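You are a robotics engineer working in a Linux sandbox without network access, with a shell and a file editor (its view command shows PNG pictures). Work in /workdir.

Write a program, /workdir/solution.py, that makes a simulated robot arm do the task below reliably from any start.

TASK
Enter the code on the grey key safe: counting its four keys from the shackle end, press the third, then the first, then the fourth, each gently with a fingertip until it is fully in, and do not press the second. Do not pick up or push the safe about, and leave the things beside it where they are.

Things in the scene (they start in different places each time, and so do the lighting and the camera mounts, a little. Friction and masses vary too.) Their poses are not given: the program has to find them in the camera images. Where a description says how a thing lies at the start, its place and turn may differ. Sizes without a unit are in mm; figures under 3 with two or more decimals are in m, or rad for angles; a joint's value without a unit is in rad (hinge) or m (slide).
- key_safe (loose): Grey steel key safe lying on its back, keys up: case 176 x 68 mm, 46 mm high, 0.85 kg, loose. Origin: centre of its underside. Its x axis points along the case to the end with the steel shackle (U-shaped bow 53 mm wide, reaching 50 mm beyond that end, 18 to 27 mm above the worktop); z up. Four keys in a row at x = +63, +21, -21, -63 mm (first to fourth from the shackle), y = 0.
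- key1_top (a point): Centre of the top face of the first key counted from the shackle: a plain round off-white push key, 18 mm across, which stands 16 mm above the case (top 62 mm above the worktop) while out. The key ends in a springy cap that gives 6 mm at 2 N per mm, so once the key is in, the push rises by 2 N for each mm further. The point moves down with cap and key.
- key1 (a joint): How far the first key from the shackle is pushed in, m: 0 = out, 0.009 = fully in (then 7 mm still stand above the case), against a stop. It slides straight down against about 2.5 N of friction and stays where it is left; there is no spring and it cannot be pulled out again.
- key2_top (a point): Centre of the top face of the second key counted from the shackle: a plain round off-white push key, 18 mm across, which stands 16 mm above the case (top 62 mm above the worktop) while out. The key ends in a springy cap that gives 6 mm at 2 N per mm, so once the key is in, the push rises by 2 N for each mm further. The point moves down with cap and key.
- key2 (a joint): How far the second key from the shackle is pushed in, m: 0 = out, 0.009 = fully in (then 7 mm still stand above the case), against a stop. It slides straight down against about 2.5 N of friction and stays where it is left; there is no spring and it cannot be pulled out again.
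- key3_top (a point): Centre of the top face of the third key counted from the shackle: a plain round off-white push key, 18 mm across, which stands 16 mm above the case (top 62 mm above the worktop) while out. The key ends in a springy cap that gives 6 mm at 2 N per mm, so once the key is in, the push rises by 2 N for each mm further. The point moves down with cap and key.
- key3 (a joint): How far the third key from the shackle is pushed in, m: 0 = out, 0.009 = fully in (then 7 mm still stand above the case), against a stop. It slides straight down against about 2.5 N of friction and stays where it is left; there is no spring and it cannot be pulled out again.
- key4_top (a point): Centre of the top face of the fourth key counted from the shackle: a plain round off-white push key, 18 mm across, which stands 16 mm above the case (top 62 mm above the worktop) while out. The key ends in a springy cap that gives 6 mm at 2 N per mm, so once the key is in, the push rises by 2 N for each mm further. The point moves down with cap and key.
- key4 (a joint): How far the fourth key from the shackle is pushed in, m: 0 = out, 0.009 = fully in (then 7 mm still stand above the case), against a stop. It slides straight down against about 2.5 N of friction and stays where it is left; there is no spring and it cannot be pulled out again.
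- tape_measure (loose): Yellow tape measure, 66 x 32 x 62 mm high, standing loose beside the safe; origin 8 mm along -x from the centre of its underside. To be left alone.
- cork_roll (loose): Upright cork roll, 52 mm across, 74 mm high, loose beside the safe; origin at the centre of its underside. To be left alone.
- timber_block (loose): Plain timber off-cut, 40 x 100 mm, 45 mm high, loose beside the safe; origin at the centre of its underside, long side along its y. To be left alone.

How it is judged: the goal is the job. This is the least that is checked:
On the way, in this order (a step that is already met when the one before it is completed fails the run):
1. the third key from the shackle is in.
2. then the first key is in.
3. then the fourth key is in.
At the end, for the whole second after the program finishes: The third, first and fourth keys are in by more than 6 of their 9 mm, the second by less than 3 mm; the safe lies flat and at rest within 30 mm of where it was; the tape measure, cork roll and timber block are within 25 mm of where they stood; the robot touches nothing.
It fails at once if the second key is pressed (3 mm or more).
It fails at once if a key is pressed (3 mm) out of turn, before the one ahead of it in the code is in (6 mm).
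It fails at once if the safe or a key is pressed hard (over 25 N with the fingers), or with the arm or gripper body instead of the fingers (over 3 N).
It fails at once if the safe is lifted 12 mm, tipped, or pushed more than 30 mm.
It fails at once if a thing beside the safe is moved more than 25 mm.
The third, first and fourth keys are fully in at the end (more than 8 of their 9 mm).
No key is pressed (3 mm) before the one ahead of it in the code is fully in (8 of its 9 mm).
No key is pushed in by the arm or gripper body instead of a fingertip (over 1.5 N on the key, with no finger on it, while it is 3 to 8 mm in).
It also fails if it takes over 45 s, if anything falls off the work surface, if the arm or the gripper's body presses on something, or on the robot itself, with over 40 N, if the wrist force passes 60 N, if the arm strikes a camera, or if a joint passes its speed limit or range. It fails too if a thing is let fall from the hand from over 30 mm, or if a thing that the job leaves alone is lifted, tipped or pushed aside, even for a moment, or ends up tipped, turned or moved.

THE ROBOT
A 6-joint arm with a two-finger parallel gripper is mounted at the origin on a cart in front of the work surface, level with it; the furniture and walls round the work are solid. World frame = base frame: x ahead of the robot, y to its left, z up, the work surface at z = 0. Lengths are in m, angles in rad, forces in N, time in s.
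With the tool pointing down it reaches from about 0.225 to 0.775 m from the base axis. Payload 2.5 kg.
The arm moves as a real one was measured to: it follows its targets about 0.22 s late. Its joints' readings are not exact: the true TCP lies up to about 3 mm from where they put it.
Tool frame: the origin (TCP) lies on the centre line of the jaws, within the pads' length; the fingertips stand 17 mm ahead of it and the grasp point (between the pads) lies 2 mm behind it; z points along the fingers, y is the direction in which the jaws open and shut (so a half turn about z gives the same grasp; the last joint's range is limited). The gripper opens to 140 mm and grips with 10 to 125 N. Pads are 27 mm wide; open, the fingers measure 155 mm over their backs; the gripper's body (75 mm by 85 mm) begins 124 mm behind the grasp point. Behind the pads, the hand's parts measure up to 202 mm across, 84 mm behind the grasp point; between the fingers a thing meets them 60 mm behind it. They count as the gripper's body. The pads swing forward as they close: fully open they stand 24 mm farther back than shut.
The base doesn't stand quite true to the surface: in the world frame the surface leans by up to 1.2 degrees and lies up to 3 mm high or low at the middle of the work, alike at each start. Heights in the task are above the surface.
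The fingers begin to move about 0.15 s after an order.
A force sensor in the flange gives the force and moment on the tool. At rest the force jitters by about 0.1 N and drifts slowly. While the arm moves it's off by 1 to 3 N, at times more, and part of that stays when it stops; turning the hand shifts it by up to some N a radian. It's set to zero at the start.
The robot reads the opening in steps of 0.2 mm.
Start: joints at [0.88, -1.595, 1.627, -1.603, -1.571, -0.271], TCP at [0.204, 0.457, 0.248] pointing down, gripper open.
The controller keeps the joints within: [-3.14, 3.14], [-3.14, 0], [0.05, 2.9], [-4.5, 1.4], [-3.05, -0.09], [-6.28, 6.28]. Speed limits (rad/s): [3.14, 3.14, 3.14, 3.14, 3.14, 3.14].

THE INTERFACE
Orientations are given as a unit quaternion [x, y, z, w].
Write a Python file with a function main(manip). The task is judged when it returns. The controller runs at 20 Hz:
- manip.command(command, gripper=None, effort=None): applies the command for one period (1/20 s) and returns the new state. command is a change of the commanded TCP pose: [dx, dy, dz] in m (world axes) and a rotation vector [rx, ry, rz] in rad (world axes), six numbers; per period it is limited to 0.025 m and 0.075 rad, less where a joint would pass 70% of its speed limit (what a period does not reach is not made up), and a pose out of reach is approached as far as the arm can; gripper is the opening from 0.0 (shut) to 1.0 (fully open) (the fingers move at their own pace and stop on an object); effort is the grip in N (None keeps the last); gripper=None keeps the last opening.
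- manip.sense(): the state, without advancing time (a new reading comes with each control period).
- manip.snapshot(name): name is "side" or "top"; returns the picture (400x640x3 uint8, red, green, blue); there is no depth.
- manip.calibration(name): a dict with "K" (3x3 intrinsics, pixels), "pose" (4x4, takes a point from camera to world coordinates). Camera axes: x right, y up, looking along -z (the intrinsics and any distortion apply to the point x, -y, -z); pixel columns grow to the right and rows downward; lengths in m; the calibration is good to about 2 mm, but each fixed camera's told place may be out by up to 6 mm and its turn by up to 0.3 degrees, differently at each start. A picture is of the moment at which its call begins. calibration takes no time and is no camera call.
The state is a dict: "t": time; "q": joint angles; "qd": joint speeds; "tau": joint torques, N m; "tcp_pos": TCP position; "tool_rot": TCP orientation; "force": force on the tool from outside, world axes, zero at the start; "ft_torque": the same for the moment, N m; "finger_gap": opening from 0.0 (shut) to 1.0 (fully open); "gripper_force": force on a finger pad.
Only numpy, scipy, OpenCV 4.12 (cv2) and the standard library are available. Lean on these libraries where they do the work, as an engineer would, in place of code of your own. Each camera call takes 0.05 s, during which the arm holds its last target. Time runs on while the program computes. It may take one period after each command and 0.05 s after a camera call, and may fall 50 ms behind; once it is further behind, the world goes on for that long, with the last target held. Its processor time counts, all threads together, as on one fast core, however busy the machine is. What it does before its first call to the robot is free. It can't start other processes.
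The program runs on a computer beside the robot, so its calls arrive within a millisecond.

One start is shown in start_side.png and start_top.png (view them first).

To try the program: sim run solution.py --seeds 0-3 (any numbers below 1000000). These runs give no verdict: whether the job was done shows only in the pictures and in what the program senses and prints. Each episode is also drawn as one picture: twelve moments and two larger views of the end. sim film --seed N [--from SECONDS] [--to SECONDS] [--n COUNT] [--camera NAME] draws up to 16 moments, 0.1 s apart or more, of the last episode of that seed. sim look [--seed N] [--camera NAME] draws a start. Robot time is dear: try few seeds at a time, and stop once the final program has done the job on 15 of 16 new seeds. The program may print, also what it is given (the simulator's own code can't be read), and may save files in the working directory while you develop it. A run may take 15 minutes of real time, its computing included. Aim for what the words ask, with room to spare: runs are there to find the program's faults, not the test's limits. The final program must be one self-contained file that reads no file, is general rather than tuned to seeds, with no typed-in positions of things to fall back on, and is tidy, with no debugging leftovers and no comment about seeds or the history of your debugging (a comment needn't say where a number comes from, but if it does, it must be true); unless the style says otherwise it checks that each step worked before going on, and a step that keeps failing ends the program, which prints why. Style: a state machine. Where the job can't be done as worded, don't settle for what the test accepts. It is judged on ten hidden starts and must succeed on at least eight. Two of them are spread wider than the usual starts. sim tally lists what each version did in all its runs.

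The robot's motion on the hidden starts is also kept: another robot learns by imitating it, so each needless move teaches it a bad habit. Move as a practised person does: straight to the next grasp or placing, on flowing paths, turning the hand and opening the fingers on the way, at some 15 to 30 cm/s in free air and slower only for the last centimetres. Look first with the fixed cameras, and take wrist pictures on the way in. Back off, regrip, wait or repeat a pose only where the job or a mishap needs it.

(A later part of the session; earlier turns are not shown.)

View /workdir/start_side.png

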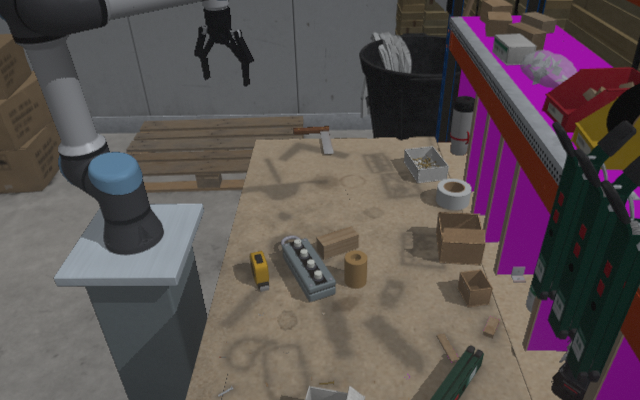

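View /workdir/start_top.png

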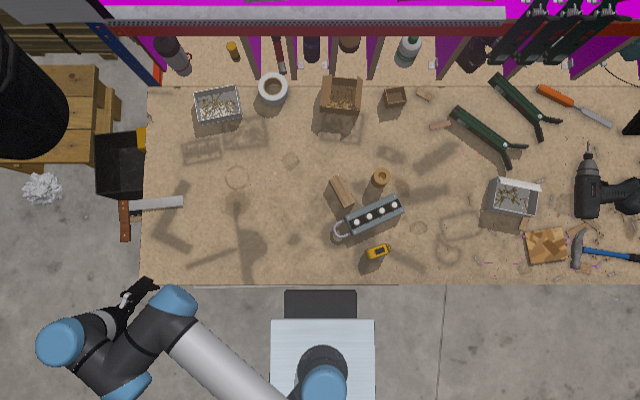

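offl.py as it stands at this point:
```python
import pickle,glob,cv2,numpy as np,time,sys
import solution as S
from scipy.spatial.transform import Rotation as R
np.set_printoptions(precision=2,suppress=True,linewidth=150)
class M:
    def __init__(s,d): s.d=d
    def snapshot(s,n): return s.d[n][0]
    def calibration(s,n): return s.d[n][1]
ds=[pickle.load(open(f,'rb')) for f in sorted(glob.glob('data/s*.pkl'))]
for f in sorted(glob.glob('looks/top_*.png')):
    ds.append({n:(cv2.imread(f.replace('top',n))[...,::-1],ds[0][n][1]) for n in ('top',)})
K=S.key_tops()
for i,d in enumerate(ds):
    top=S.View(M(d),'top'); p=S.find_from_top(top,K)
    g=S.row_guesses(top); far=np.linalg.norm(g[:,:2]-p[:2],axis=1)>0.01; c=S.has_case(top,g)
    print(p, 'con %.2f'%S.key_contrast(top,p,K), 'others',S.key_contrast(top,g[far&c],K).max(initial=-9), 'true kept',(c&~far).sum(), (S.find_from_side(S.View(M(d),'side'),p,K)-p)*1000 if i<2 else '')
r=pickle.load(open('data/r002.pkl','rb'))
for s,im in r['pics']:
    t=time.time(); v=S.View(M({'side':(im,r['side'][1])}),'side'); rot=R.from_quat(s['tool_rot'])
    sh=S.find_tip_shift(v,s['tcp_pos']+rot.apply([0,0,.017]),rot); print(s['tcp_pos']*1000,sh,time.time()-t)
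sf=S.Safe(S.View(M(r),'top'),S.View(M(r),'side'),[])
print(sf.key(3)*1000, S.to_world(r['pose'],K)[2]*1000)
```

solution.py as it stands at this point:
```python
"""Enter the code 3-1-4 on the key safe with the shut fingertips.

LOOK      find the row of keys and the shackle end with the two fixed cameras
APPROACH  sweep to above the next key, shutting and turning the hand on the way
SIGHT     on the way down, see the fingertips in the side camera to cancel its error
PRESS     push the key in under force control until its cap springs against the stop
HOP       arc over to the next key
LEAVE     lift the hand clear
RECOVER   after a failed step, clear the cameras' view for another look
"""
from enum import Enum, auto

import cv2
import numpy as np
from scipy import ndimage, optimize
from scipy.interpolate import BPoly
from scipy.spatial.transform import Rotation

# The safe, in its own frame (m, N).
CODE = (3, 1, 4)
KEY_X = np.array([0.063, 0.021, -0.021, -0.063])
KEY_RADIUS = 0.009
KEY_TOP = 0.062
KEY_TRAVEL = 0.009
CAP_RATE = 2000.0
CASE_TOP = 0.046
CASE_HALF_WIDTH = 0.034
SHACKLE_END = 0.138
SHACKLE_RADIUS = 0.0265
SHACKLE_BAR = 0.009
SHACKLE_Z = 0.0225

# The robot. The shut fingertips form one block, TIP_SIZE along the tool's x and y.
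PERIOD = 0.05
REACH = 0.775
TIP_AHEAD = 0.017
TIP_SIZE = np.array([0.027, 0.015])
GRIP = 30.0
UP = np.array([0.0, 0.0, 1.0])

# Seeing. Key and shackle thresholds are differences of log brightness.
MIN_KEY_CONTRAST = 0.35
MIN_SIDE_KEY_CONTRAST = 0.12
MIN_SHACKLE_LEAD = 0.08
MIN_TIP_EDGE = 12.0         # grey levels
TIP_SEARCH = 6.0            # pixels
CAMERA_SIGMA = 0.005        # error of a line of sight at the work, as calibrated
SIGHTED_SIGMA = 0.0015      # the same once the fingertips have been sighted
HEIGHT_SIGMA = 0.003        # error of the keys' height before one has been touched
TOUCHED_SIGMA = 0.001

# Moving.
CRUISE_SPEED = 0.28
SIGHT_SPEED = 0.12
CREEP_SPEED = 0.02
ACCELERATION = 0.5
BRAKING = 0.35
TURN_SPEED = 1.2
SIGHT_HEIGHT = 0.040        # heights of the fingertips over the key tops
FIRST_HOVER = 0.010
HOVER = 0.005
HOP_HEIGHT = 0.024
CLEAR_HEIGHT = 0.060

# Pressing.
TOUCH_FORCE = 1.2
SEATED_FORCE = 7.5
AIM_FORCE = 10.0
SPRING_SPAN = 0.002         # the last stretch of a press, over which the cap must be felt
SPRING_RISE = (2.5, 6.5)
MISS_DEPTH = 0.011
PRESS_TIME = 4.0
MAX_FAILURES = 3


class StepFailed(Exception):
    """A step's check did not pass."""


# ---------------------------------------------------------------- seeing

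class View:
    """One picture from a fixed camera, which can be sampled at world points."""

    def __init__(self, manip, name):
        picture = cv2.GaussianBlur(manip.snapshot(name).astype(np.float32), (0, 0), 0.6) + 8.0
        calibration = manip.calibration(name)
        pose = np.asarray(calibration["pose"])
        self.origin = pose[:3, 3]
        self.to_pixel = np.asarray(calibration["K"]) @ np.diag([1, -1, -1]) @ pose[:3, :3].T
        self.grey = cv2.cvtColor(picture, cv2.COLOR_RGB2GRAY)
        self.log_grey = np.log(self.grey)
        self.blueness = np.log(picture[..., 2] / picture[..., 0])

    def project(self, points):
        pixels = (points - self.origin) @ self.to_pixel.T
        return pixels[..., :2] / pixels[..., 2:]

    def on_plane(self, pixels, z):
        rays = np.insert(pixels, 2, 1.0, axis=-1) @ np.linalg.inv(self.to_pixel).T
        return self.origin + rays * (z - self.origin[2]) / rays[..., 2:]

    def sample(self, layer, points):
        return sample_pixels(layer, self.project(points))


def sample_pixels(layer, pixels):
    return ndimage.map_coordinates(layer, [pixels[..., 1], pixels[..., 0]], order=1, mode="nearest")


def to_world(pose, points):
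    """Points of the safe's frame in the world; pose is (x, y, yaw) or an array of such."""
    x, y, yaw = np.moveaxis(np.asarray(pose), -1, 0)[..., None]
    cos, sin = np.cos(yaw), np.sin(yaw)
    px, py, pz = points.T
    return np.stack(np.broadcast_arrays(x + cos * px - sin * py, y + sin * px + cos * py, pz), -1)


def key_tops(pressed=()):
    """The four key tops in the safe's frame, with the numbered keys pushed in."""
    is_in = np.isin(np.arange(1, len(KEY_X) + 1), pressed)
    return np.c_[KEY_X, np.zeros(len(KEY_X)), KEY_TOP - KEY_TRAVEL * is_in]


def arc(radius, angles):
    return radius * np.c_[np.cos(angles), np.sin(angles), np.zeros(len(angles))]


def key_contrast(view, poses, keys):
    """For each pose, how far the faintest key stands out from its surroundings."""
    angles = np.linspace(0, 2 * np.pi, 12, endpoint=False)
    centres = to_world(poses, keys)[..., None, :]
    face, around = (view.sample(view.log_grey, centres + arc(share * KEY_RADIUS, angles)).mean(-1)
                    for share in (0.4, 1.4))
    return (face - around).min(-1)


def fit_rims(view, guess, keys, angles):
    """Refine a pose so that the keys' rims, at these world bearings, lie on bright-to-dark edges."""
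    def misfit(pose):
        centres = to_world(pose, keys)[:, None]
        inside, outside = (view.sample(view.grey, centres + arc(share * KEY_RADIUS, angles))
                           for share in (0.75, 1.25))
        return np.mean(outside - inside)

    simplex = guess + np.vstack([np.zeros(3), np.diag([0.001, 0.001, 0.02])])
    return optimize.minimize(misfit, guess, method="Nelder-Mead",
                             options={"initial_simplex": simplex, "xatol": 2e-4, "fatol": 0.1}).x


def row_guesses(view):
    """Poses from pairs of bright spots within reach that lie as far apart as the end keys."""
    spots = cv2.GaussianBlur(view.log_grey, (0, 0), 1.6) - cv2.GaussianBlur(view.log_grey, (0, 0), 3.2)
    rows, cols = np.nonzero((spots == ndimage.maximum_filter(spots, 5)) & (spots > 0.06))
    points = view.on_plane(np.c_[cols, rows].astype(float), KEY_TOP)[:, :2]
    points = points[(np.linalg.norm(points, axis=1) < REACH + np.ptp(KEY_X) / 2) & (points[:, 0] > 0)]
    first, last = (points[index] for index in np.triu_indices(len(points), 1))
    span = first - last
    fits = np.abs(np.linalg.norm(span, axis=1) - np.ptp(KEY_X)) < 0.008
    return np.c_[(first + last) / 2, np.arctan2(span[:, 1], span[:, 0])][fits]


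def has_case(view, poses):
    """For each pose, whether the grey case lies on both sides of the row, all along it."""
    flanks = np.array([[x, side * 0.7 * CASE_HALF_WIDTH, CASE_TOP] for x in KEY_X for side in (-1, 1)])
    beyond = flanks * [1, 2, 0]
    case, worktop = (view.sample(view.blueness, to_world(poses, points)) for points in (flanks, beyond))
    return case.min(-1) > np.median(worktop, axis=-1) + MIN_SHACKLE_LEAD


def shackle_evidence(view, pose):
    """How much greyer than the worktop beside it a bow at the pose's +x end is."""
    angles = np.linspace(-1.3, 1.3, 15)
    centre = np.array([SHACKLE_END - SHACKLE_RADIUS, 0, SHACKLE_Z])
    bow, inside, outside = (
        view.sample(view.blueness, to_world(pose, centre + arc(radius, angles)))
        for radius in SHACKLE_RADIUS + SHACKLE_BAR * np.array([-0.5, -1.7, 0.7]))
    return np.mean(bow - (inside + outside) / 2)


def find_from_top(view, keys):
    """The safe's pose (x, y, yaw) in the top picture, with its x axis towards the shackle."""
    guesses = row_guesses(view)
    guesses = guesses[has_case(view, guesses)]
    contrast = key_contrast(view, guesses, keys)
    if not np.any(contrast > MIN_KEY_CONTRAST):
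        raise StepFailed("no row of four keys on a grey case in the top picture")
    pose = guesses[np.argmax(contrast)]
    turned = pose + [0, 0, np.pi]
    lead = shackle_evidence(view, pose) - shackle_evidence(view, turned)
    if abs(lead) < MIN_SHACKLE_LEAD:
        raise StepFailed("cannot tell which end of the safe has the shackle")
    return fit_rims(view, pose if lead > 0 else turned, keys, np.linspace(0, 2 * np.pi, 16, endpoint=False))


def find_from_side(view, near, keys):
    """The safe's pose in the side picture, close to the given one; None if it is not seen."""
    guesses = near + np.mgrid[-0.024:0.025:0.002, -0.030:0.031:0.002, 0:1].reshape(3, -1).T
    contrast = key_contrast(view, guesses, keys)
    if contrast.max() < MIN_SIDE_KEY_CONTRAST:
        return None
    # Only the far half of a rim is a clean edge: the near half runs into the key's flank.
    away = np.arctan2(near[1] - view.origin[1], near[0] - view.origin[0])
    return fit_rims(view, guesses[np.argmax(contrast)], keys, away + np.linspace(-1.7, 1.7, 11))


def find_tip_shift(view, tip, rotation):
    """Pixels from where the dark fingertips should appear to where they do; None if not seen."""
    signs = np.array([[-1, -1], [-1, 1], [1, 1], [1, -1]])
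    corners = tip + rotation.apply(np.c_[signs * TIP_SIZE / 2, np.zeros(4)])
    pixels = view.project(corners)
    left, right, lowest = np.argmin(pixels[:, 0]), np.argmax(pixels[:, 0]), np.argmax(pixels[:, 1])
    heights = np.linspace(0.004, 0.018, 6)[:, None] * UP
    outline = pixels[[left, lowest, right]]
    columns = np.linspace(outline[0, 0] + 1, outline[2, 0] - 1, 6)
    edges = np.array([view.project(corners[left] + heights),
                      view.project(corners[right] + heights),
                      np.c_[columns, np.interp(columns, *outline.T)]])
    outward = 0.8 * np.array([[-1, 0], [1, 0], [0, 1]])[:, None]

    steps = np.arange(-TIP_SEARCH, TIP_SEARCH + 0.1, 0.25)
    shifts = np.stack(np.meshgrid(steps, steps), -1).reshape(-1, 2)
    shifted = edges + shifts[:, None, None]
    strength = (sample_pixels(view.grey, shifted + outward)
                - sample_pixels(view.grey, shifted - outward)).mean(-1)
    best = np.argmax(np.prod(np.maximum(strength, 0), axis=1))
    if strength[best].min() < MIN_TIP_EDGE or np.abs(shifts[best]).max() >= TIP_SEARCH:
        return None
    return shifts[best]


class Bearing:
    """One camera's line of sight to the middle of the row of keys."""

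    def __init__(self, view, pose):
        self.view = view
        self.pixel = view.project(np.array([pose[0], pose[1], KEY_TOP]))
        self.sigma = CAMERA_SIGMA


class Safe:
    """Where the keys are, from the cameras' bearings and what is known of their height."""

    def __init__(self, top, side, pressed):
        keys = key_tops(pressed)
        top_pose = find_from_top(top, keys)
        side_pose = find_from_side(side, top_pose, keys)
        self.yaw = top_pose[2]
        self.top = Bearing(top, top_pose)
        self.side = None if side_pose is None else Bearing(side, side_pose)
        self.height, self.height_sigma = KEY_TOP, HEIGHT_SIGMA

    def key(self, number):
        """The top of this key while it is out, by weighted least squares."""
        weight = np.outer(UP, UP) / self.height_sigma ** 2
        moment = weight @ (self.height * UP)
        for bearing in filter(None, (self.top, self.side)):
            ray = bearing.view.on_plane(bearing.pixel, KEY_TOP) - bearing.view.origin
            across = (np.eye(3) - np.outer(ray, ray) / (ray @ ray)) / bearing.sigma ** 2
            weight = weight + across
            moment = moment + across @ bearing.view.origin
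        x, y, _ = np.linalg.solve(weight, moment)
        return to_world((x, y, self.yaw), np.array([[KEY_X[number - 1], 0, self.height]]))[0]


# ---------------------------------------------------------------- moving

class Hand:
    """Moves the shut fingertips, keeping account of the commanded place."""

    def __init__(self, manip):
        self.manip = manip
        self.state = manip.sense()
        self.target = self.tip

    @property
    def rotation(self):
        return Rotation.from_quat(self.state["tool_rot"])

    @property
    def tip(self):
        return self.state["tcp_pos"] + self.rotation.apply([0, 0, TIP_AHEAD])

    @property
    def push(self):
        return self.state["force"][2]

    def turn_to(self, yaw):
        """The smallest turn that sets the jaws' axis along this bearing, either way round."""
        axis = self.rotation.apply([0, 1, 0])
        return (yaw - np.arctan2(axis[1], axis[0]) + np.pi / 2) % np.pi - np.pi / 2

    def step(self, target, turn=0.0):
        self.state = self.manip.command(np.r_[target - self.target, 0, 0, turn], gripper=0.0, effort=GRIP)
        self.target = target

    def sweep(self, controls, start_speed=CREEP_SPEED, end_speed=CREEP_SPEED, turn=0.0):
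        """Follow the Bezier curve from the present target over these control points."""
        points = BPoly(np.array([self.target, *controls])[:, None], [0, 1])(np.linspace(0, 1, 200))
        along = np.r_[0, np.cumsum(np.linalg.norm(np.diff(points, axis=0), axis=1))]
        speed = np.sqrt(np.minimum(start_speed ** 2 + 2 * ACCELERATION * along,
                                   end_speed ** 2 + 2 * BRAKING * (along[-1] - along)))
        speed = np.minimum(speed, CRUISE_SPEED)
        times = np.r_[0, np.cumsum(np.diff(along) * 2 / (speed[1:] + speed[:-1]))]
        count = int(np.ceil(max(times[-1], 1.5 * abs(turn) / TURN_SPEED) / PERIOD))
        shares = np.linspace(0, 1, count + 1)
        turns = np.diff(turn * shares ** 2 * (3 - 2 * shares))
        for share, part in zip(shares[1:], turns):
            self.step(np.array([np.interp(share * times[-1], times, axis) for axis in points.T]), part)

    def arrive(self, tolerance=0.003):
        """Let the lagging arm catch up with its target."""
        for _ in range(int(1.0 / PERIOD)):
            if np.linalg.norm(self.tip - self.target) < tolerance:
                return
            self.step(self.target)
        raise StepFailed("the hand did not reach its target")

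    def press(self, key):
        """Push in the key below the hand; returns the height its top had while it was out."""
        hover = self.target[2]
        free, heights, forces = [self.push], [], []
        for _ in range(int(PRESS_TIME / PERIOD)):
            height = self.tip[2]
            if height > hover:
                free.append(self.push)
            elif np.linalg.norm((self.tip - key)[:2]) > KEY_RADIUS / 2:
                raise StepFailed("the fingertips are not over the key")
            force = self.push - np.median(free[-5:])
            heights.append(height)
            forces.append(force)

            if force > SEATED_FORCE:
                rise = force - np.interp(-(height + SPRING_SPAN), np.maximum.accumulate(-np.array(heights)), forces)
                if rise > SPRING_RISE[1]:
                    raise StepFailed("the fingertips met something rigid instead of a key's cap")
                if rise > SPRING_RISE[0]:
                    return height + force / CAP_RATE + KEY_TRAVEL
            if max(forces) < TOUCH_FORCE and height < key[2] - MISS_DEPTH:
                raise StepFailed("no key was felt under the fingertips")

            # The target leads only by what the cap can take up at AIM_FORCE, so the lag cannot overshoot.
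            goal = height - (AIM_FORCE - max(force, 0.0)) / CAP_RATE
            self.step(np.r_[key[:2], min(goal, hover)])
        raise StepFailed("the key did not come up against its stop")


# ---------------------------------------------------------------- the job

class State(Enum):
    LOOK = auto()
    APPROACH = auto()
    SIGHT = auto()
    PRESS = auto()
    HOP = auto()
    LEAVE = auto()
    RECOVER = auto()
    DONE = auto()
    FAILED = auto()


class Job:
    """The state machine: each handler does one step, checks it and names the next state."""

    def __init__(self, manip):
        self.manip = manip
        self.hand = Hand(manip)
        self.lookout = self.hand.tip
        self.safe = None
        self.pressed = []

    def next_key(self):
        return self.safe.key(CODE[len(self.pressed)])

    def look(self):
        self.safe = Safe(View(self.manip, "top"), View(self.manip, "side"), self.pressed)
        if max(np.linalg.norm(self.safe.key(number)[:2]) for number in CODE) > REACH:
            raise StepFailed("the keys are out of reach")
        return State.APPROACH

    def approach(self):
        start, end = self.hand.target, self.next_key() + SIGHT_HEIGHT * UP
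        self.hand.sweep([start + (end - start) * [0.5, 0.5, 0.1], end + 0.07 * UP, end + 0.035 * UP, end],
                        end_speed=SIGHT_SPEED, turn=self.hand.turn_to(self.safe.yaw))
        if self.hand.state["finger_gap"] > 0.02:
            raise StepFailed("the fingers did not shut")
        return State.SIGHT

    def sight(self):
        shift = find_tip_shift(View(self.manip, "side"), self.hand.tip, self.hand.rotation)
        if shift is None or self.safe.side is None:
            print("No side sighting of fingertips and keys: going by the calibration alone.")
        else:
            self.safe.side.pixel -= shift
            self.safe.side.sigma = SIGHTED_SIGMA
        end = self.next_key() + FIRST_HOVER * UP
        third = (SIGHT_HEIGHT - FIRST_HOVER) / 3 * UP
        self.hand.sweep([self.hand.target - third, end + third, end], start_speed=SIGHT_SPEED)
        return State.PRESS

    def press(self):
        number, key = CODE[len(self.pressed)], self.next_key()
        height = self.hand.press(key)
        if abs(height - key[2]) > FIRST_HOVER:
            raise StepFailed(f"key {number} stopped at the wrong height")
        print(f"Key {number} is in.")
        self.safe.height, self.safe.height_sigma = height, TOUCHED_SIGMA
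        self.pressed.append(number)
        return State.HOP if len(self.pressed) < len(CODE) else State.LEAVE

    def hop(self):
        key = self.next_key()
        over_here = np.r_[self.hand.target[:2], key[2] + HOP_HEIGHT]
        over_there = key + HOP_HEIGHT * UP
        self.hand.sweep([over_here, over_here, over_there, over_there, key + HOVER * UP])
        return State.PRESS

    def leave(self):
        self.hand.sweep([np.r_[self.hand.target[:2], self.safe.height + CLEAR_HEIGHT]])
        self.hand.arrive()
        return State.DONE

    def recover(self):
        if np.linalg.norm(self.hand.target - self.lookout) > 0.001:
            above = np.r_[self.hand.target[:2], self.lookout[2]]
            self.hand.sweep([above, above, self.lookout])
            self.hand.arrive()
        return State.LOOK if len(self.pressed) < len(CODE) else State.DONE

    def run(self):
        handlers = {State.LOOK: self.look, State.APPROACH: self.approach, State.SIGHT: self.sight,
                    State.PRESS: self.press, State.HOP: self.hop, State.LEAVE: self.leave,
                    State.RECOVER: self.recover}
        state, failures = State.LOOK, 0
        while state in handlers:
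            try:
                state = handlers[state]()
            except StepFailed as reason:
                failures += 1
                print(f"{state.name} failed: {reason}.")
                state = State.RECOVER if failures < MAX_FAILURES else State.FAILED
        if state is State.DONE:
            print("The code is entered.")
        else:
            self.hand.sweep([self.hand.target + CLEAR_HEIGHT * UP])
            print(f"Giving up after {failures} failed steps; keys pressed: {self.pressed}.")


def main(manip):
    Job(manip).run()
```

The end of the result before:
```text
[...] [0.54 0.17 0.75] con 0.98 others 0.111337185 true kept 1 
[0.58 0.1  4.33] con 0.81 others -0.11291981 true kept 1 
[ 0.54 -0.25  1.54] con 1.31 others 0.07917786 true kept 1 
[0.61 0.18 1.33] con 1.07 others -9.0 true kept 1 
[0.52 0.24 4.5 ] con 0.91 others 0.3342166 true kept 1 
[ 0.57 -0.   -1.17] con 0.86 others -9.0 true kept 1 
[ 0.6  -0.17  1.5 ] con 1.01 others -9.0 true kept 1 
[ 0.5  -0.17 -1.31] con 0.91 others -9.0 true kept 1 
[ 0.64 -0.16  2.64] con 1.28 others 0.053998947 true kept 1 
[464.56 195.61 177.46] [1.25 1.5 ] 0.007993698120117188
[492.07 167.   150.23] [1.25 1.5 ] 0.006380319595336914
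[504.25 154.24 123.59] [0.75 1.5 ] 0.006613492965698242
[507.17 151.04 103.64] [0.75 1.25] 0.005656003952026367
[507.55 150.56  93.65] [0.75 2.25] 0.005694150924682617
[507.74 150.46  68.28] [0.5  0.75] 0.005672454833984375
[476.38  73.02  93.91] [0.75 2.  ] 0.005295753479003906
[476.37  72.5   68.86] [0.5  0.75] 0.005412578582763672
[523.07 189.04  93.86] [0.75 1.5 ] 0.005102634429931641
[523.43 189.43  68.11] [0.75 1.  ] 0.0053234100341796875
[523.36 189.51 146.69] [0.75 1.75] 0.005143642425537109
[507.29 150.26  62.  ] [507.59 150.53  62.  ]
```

```bash
cd /workdir; cat > wrap.txt <<'E'

import pickle,os
_main=main
def main(manip):
    rec={'log':[],'pics':[]}
    class P:
        def sense(s): return manip.sense()
        def calibration(s,n): return manip.calibration(n)
        def snapshot(s,n):
            st=manip.sense(); im=manip.snapshot(n)
            if n not in rec: rec[n]=(im,manip.calibration(n))
            else: rec['pics'].append((st,im))
            return im
        def command(s,c,**k):
            st=manip.command(c,**k); rec['log'].append((np.array(c),st)); return st
    job=Job(P()); op=job.hand.press; os_=job.sight
    def press(key):
        n=len(rec['log']); h=op(key); rec['pics'].append((manip.sense(),manip.snapshot('side')))
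        L=rec['log'][n:]; print('  key',(key*1000).round(1),'felt %.1f'%(h*1000),'t %.2f dur %.2f'%(L[-1][1]['t'],len(L)*.05)); return h
    def sight():
        a=job.next_key(); p=job.safe.side.pixel.copy(); r=os_()
        t=job.safe.top; sd=job.safe.side
        print('  shift',p-sd.pixel,'moved',((job.next_key()-a)*1000).round(1),'side-top',((sd.view.on_plane(sd.pixel,.062)-t.view.on_plane(t.pixel,.062))*1000).round(1)); return r
    job.hand.press=press; job.sight=sight
    job.run()
    rec['pics'].append((manip.sense(),manip.snapshot('side'))); rec['pose']=job.safe.key(2)
    pickle.dump(rec,open(f'data/r{len(os.listdir("data")):03d}_{os.getpid()}.pkl','wb'))
E
cat > show2.py <<'E'
import pickle,sys,numpy as np,cv2
import solution as S
class M:
    def __init__(s,d): s.d=d
    def snapshot(s,n): return s.d[n][0]
    def calibration(s,n): return s.d[n][1]
rows=[]
for f in sys.argv[1:]:
    r=pickle.load(open(f,'rb')); v=S.View(M(r),'side'); c=v.project(r['pose']+[0,0,.015]).astype(int); ims=[]
    for im in [r['side'][0]]+[p[1] for p in r['pics']][-5:]:
        ims.append(cv2.resize(np.ascontiguousarray(im[c[1]-40:c[1]+30,c[0]-40:c[0]+40,::-1]),None,fx=4,fy=4,interpolation=cv2.INTER_CUBIC))
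    rows.append(np.hstack(ims))
cv2.imwrite('z.png',np.vstack(rows))
E
cat solution.py wrap.txt > dev.py; sim run dev.py --seeds 1-4; python3 show2.py data/r*_*.pkl
```

View /workdir/z.png

```text
seed 1: ran (12.15 s)
  peaks (forces smoothed over 0.04 s; joint_speed as a share of its limit): {'wrist_N': 8.69, 'joint_speed': 0.19}
  printed:
      shift [1.  1.5] moved [ 0.5 -0.8  0. ] side-top [ 4.8 -8.  -0. ]
      key [507.8 149.5  62. ] felt 63.9 t 4.35 dur 1.70
    Key 3 is in.
      key [476.4  67.5  63.9] felt 64.7 t 6.95 dur 1.55
    Key 1 is in.
      key [523.6 183.4  64.7] felt 63.9 t 9.75 dur 1.60
    Key 4 is in.
    The code is entered.
seed 2: ran (12.95 s)
  peaks (forces smoothed over 0.04 s; joint_speed as a share of its limit): {'wrist_N': 9.15, 'joint_speed': 0.24}
  printed:
      shift [ 0.5  -1.75] moved [-2.  -1.7  0. ] side-top [-3.6  0.3  0. ]
      key [ 504.2 -173.8   62. ] felt 67.0 t 5.15 dur 1.60
    Key 3 is in.
      key [ 432.5 -134.4   67. ] felt 66.7 t 7.80 dur 1.60
    Key 1 is in.
      key [ 540.3 -199.5   66.7] felt 67.5 t 10.55 dur 1.55
    Key 4 is in.
    The code is entered.
seed 3: ran (13.2 s)
  peaks (forces smoothed over 0.04 s; joint_speed as a share of its limit): {'wrist_N': 8.92, 'joint_speed': 0.33}
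  printed:
      shift [0.5  1.75] moved [-0.1  4.5  0. ] side-top [1.4 8.4 0. ]
      key [ 628.8 -180.3   62. ] felt 67.4 t 5.40 dur 1.60
    Key 3 is in.
      key [ 553.2 -221.    67.4] felt 67.5 t 8.00 dur 1.55
    Key 1 is in.
      key [ 665.9 -164.6   67.5] felt 67.2 t 10.80 dur 1.60
    Key 4 is in.
    The code is entered.
seed 4: ran (12.4 s)
  peaks (forces smoothed over 0.04 s; joint_speed as a share of its limit): {'wrist_N': 8.76, 'joint_speed': 0.2}
  printed:
      shift [-1.75  0.75] moved [5.1 0.6 0. ] side-top [ 6.8 -1.1  0. ]
      key [494.3  77.2  62. ] felt 64.6 t 4.55 dur 1.75
    Key 3 is in.
      key [517.5  -6.5  64.6] felt 65.5 t 7.10 dur 1.50
    Key 1 is in.
      key [482.6 113.6  65.5] felt 64.3 t 10.00 dur 1.70
    Key 4 is in.
    The code is entered.
seed 1 drawn, picture: /workdir/pics/film_7_1.png
seed 2 drawn, picture: /workdir/pics/film_7_2.png
seed 3 drawn, picture: /workdir/pics/film_7_3.png
seed 4 drawn, picture: /workdir/pics/film_7_4.png
4 run
```

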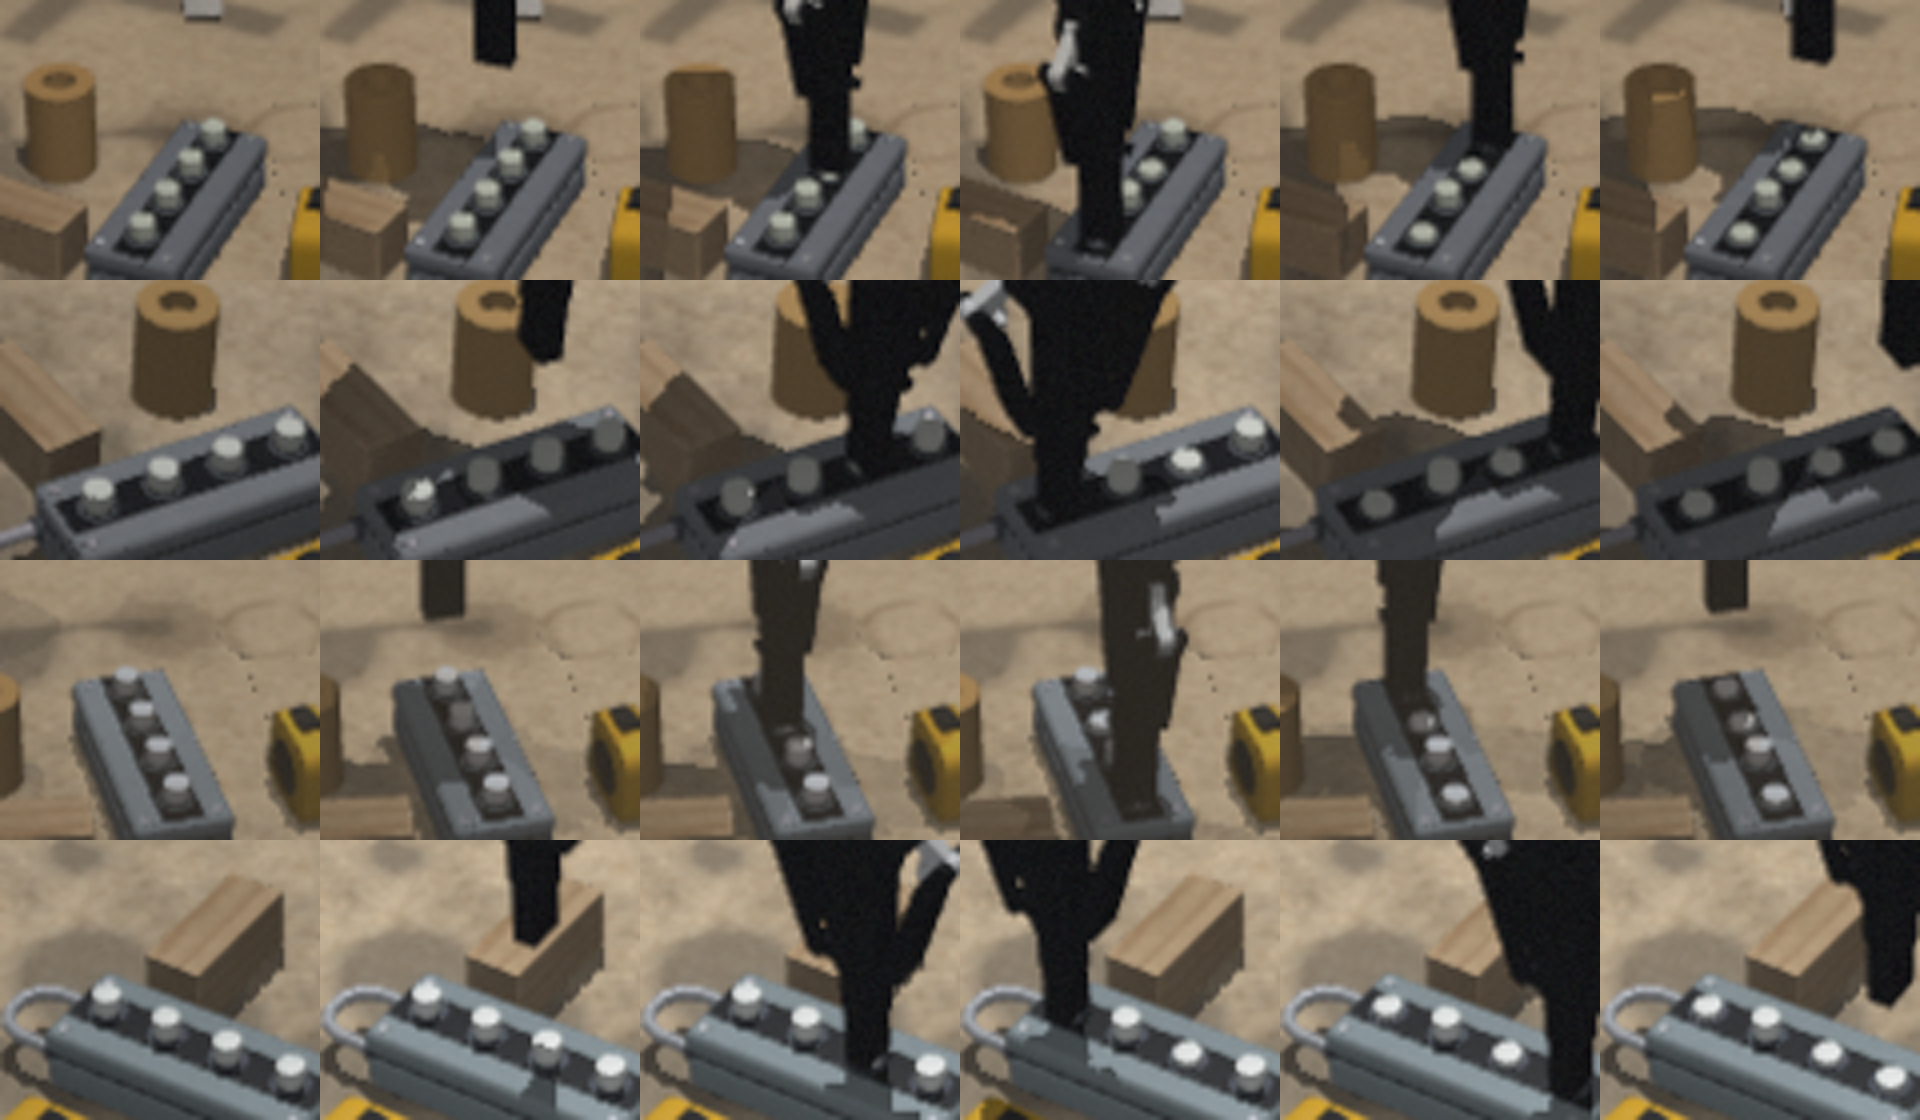

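```bash
cd /workdir; python3 - <<'E'
import re
s=open('solution.py').read()
s=s.replace("FIRST_HOVER = 0.010","FIRST_HOVER = 0.013").replace("HEIGHT_SIGMA = 0.003 ","HEIGHT_SIGMA = 0.004 ")
s=s.replace("SIGHT_HEIGHT = 0.040","SIGHT_HEIGHT = 0.043")
s=s.replace("MIN_SHACKLE_LEAD","MIN_GREYNESS")
s=s.replace("""# Seeing. Key and shackle thresholds are differences of log brightness.
MIN_KEY_CONTRAST = 0.35
""","""# Seeing.
MIN_KEY_CONTRAST = 0.35     # log brightness over the surroundings
""").replace("MIN_GREYNESS = 0.08\n","MIN_GREYNESS = 0.08         # log blue-to-red ratio over the worktop's\n")
s=s.replace("""                rise = force - np.interp(-(height + SPRING_SPAN), np.maximum.accumulate(-np.array(heights)), forces)
""","""                depths = np.maximum.accumulate(hover - np.array(heights))
                rise = force - np.interp(depths[-1] - SPRING_SPAN, depths, forces)
""")
s=s.replace("""        else:
            self.hand.sweep([self.hand.target + CLEAR_HEIGHT * UP])
            print(f"Giving up after {failures} failed steps; keys pressed: {self.pressed}.")
""","""            return
        if self.hand.target[2] < KEY_TOP + SIGHT_HEIGHT:
            self.hand.sweep([self.hand.target + CLEAR_HEIGHT * UP])
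        print(f"Giving up after {failures} failed steps; keys pressed: {self.pressed}.")
""")
open('solution.py','w').write(s)
import pickle,glob,numpy as np,cv2
r=pickle.load(open(sorted(glob.glob('data/r*_*.pkl'))[2],'rb'))
P=np.array([s['tcp_pos'] for c,s in r['log']]);T=np.array([s['t'] for c,s in r['log']]);F=np.array([s['force'][2] for c,s in r['log']])
V=np.linalg.norm(np.diff(P,axis=0),axis=1)/np.diff(T)
im=np.full((900,1400,3),255,np.uint8)
def pl(x,y,c): cv2.polylines(im,[np.c_[x,y].astype(np.int32)],False,c,1,cv2.LINE_AA)
pl(T[1:]*100,400-V*1200,(255,0,0));pl(T*100,400-F*20,(0,0,255));pl([0,1400],[400,400],(0,0,0))
d=P[-1,:2]-P[np.searchsorted(T,7.8),:2];d/=np.linalg.norm(d);u=(P[:,:2]-P[-1,:2])@d
pl(1000+u*4000,1050-(P[:,2]-.017)*4000,(0,0,0))
for k in range(4): pl(1000+np.array([-.009,.009])*4000-k*168,[1050-.0674*4000]*2,(0,0,255))
cv2.imwrite('z.png',im)
E
cat solution.py > miss.py; cat >> miss.py <<'E'

def main(manip):
    job=Job(manip); hop=job.hop; done=[]
    def bad():
        if not done:
            done.append(1); k=job.safe.key; y=job.safe.yaw
            job.safe.key=lambda n: k(n)+0.028*np.array([-np.sin(y),np.cos(y),0])
        return hop()
    job.hop=bad; job.run()
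E
sim run miss.py --seeds 5
```

View /workdir/z.png

```text
seed 5: ran (21.5 s)
  peaks (forces smoothed over 0.04 s; joint_speed as a share of its limit): {'wrist_N': 8.35, 'joint_speed': 0.2}
  printed:
    Key 3 is in.
    PRESS failed: no key was felt under the fingertips.
    Key 1 is in.
    Key 4 is in.
    The code is entered.
seed 5 drawn, picture: /workdir/pics/film_8_5.png
1 run
```

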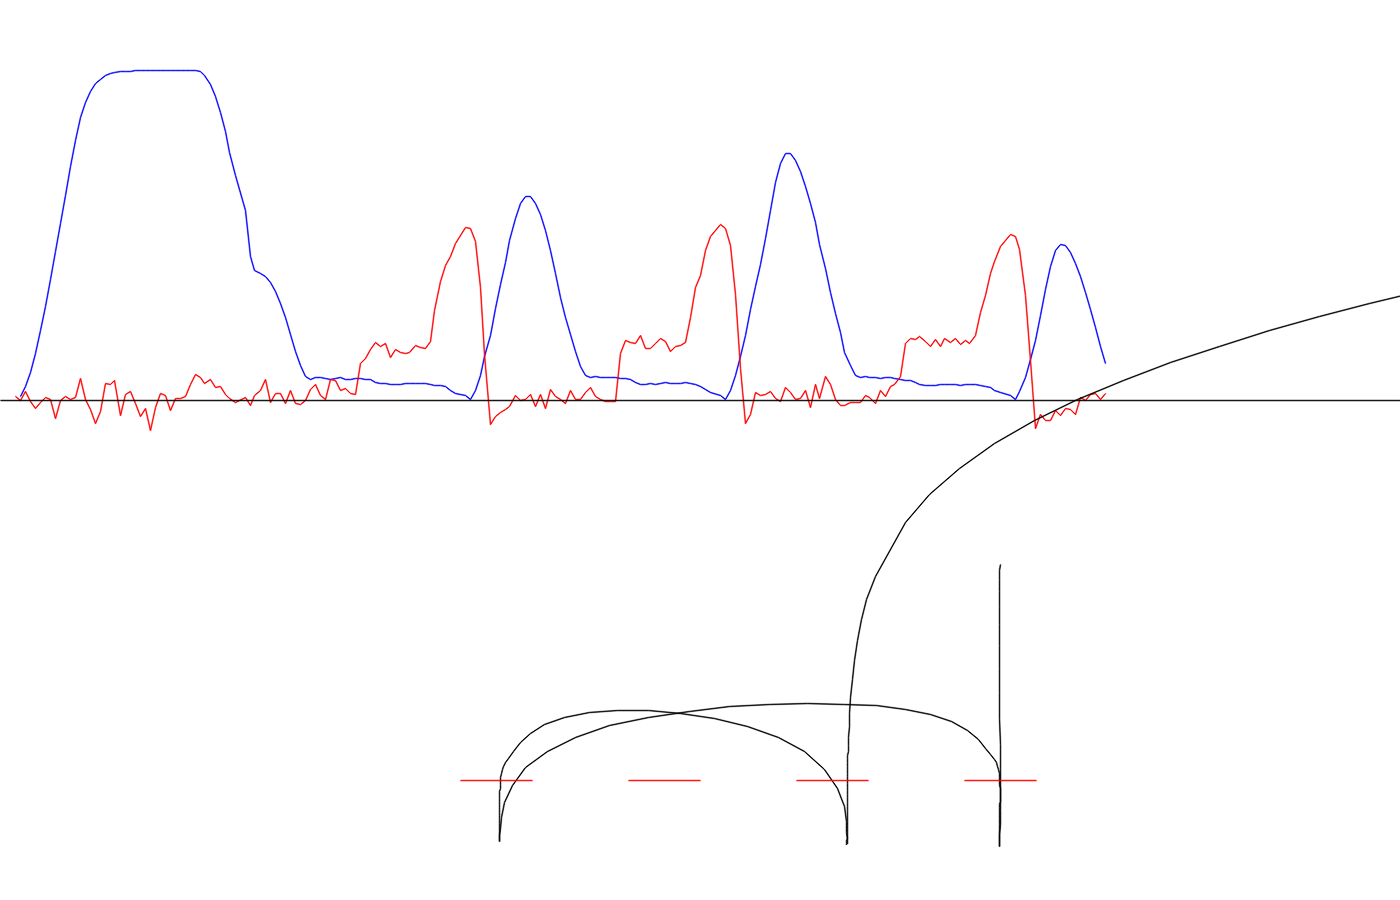

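```bash
cd /workdir; sed -i 's/if max(forces) < TOUCH_FORCE and/if np.mean(forces[-3:]) < TOUCH_FORCE and/' solution.py
for s in $(seq 200 271); do p=$(sim look --seed $s --camera top | awk '{print $2}'); mv $p looks/top_$s.png; done
cat > offl2.py <<'E'
import pickle,glob,cv2,numpy as np
import solution as S
class M:
    def __init__(s,d): s.d=d
    def snapshot(s,n): return s.d[n][0]
    def calibration(s,n): return s.d[n][1]
cal=pickle.load(open(sorted(glob.glob('data/s*.pkl'))[0],'rb'))['top'][1]; K=S.key_tops(); ims=[];R=[]
for f in sorted(glob.glob('looks/top_2*.png')):
    raw=cv2.imread(f); v=S.View(M({'top':(raw[...,::-1],cal)}),'top')
    try: p=S.find_from_top(v,K)
    except S.StepFailed as e: print(f,e); continue
    g=S.row_guesses(v); far=np.linalg.norm(g[:,:2]-p[:2],axis=1)>0.01; c=S.has_case(v,g)
    fl=np.array([[x,s*.7*.034,.046] for x in S.KEY_X for s in(-1,1)])
    m=v.sample(v.blueness,S.to_world(p,fl)).min()-np.median(v.sample(v.blueness,S.to_world(p,fl*[1,2,0])))
    k=S.key_contrast(v,p,K)
    R.append([p[0],p[1],k,k-S.key_contrast(v,g[far&c],K).max(initial=0),m,S.shackle_evidence(v,p)-S.shackle_evidence(v,p+[0,0,np.pi])])
    c=v.project(np.r_[p[:2],.062]).astype(int); im=cv2.resize(raw[c[1]-50:c[1]+50,c[0]-50:c[0]+50],(160,160))
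    cv2.circle(im,tuple(((v.project(S.to_world(p,K)[0])-c+50.3)*1.6).round().astype(int).tolist()),3,(0,0,255),-1); ims.append(im)
print(len(R),'x y contrast lead case shackle\n',np.min(R,0).round(2),np.max(R,0).round(2))
while len(ims)%12: ims.append(ims[0]*0)
cv2.imwrite('z.png',np.vstack([np.hstack(ims[i:i+12]) for i in range(0,len(ims),12)]))
E
python3 offl2.py
```

View /workdir/z.png

```text
72 x y contrast lead case shackle
 [ 0.45 -0.22  0.59  0.59  0.29  0.21] [0.7  0.27 1.35 1.35 0.46 0.4 ]
```

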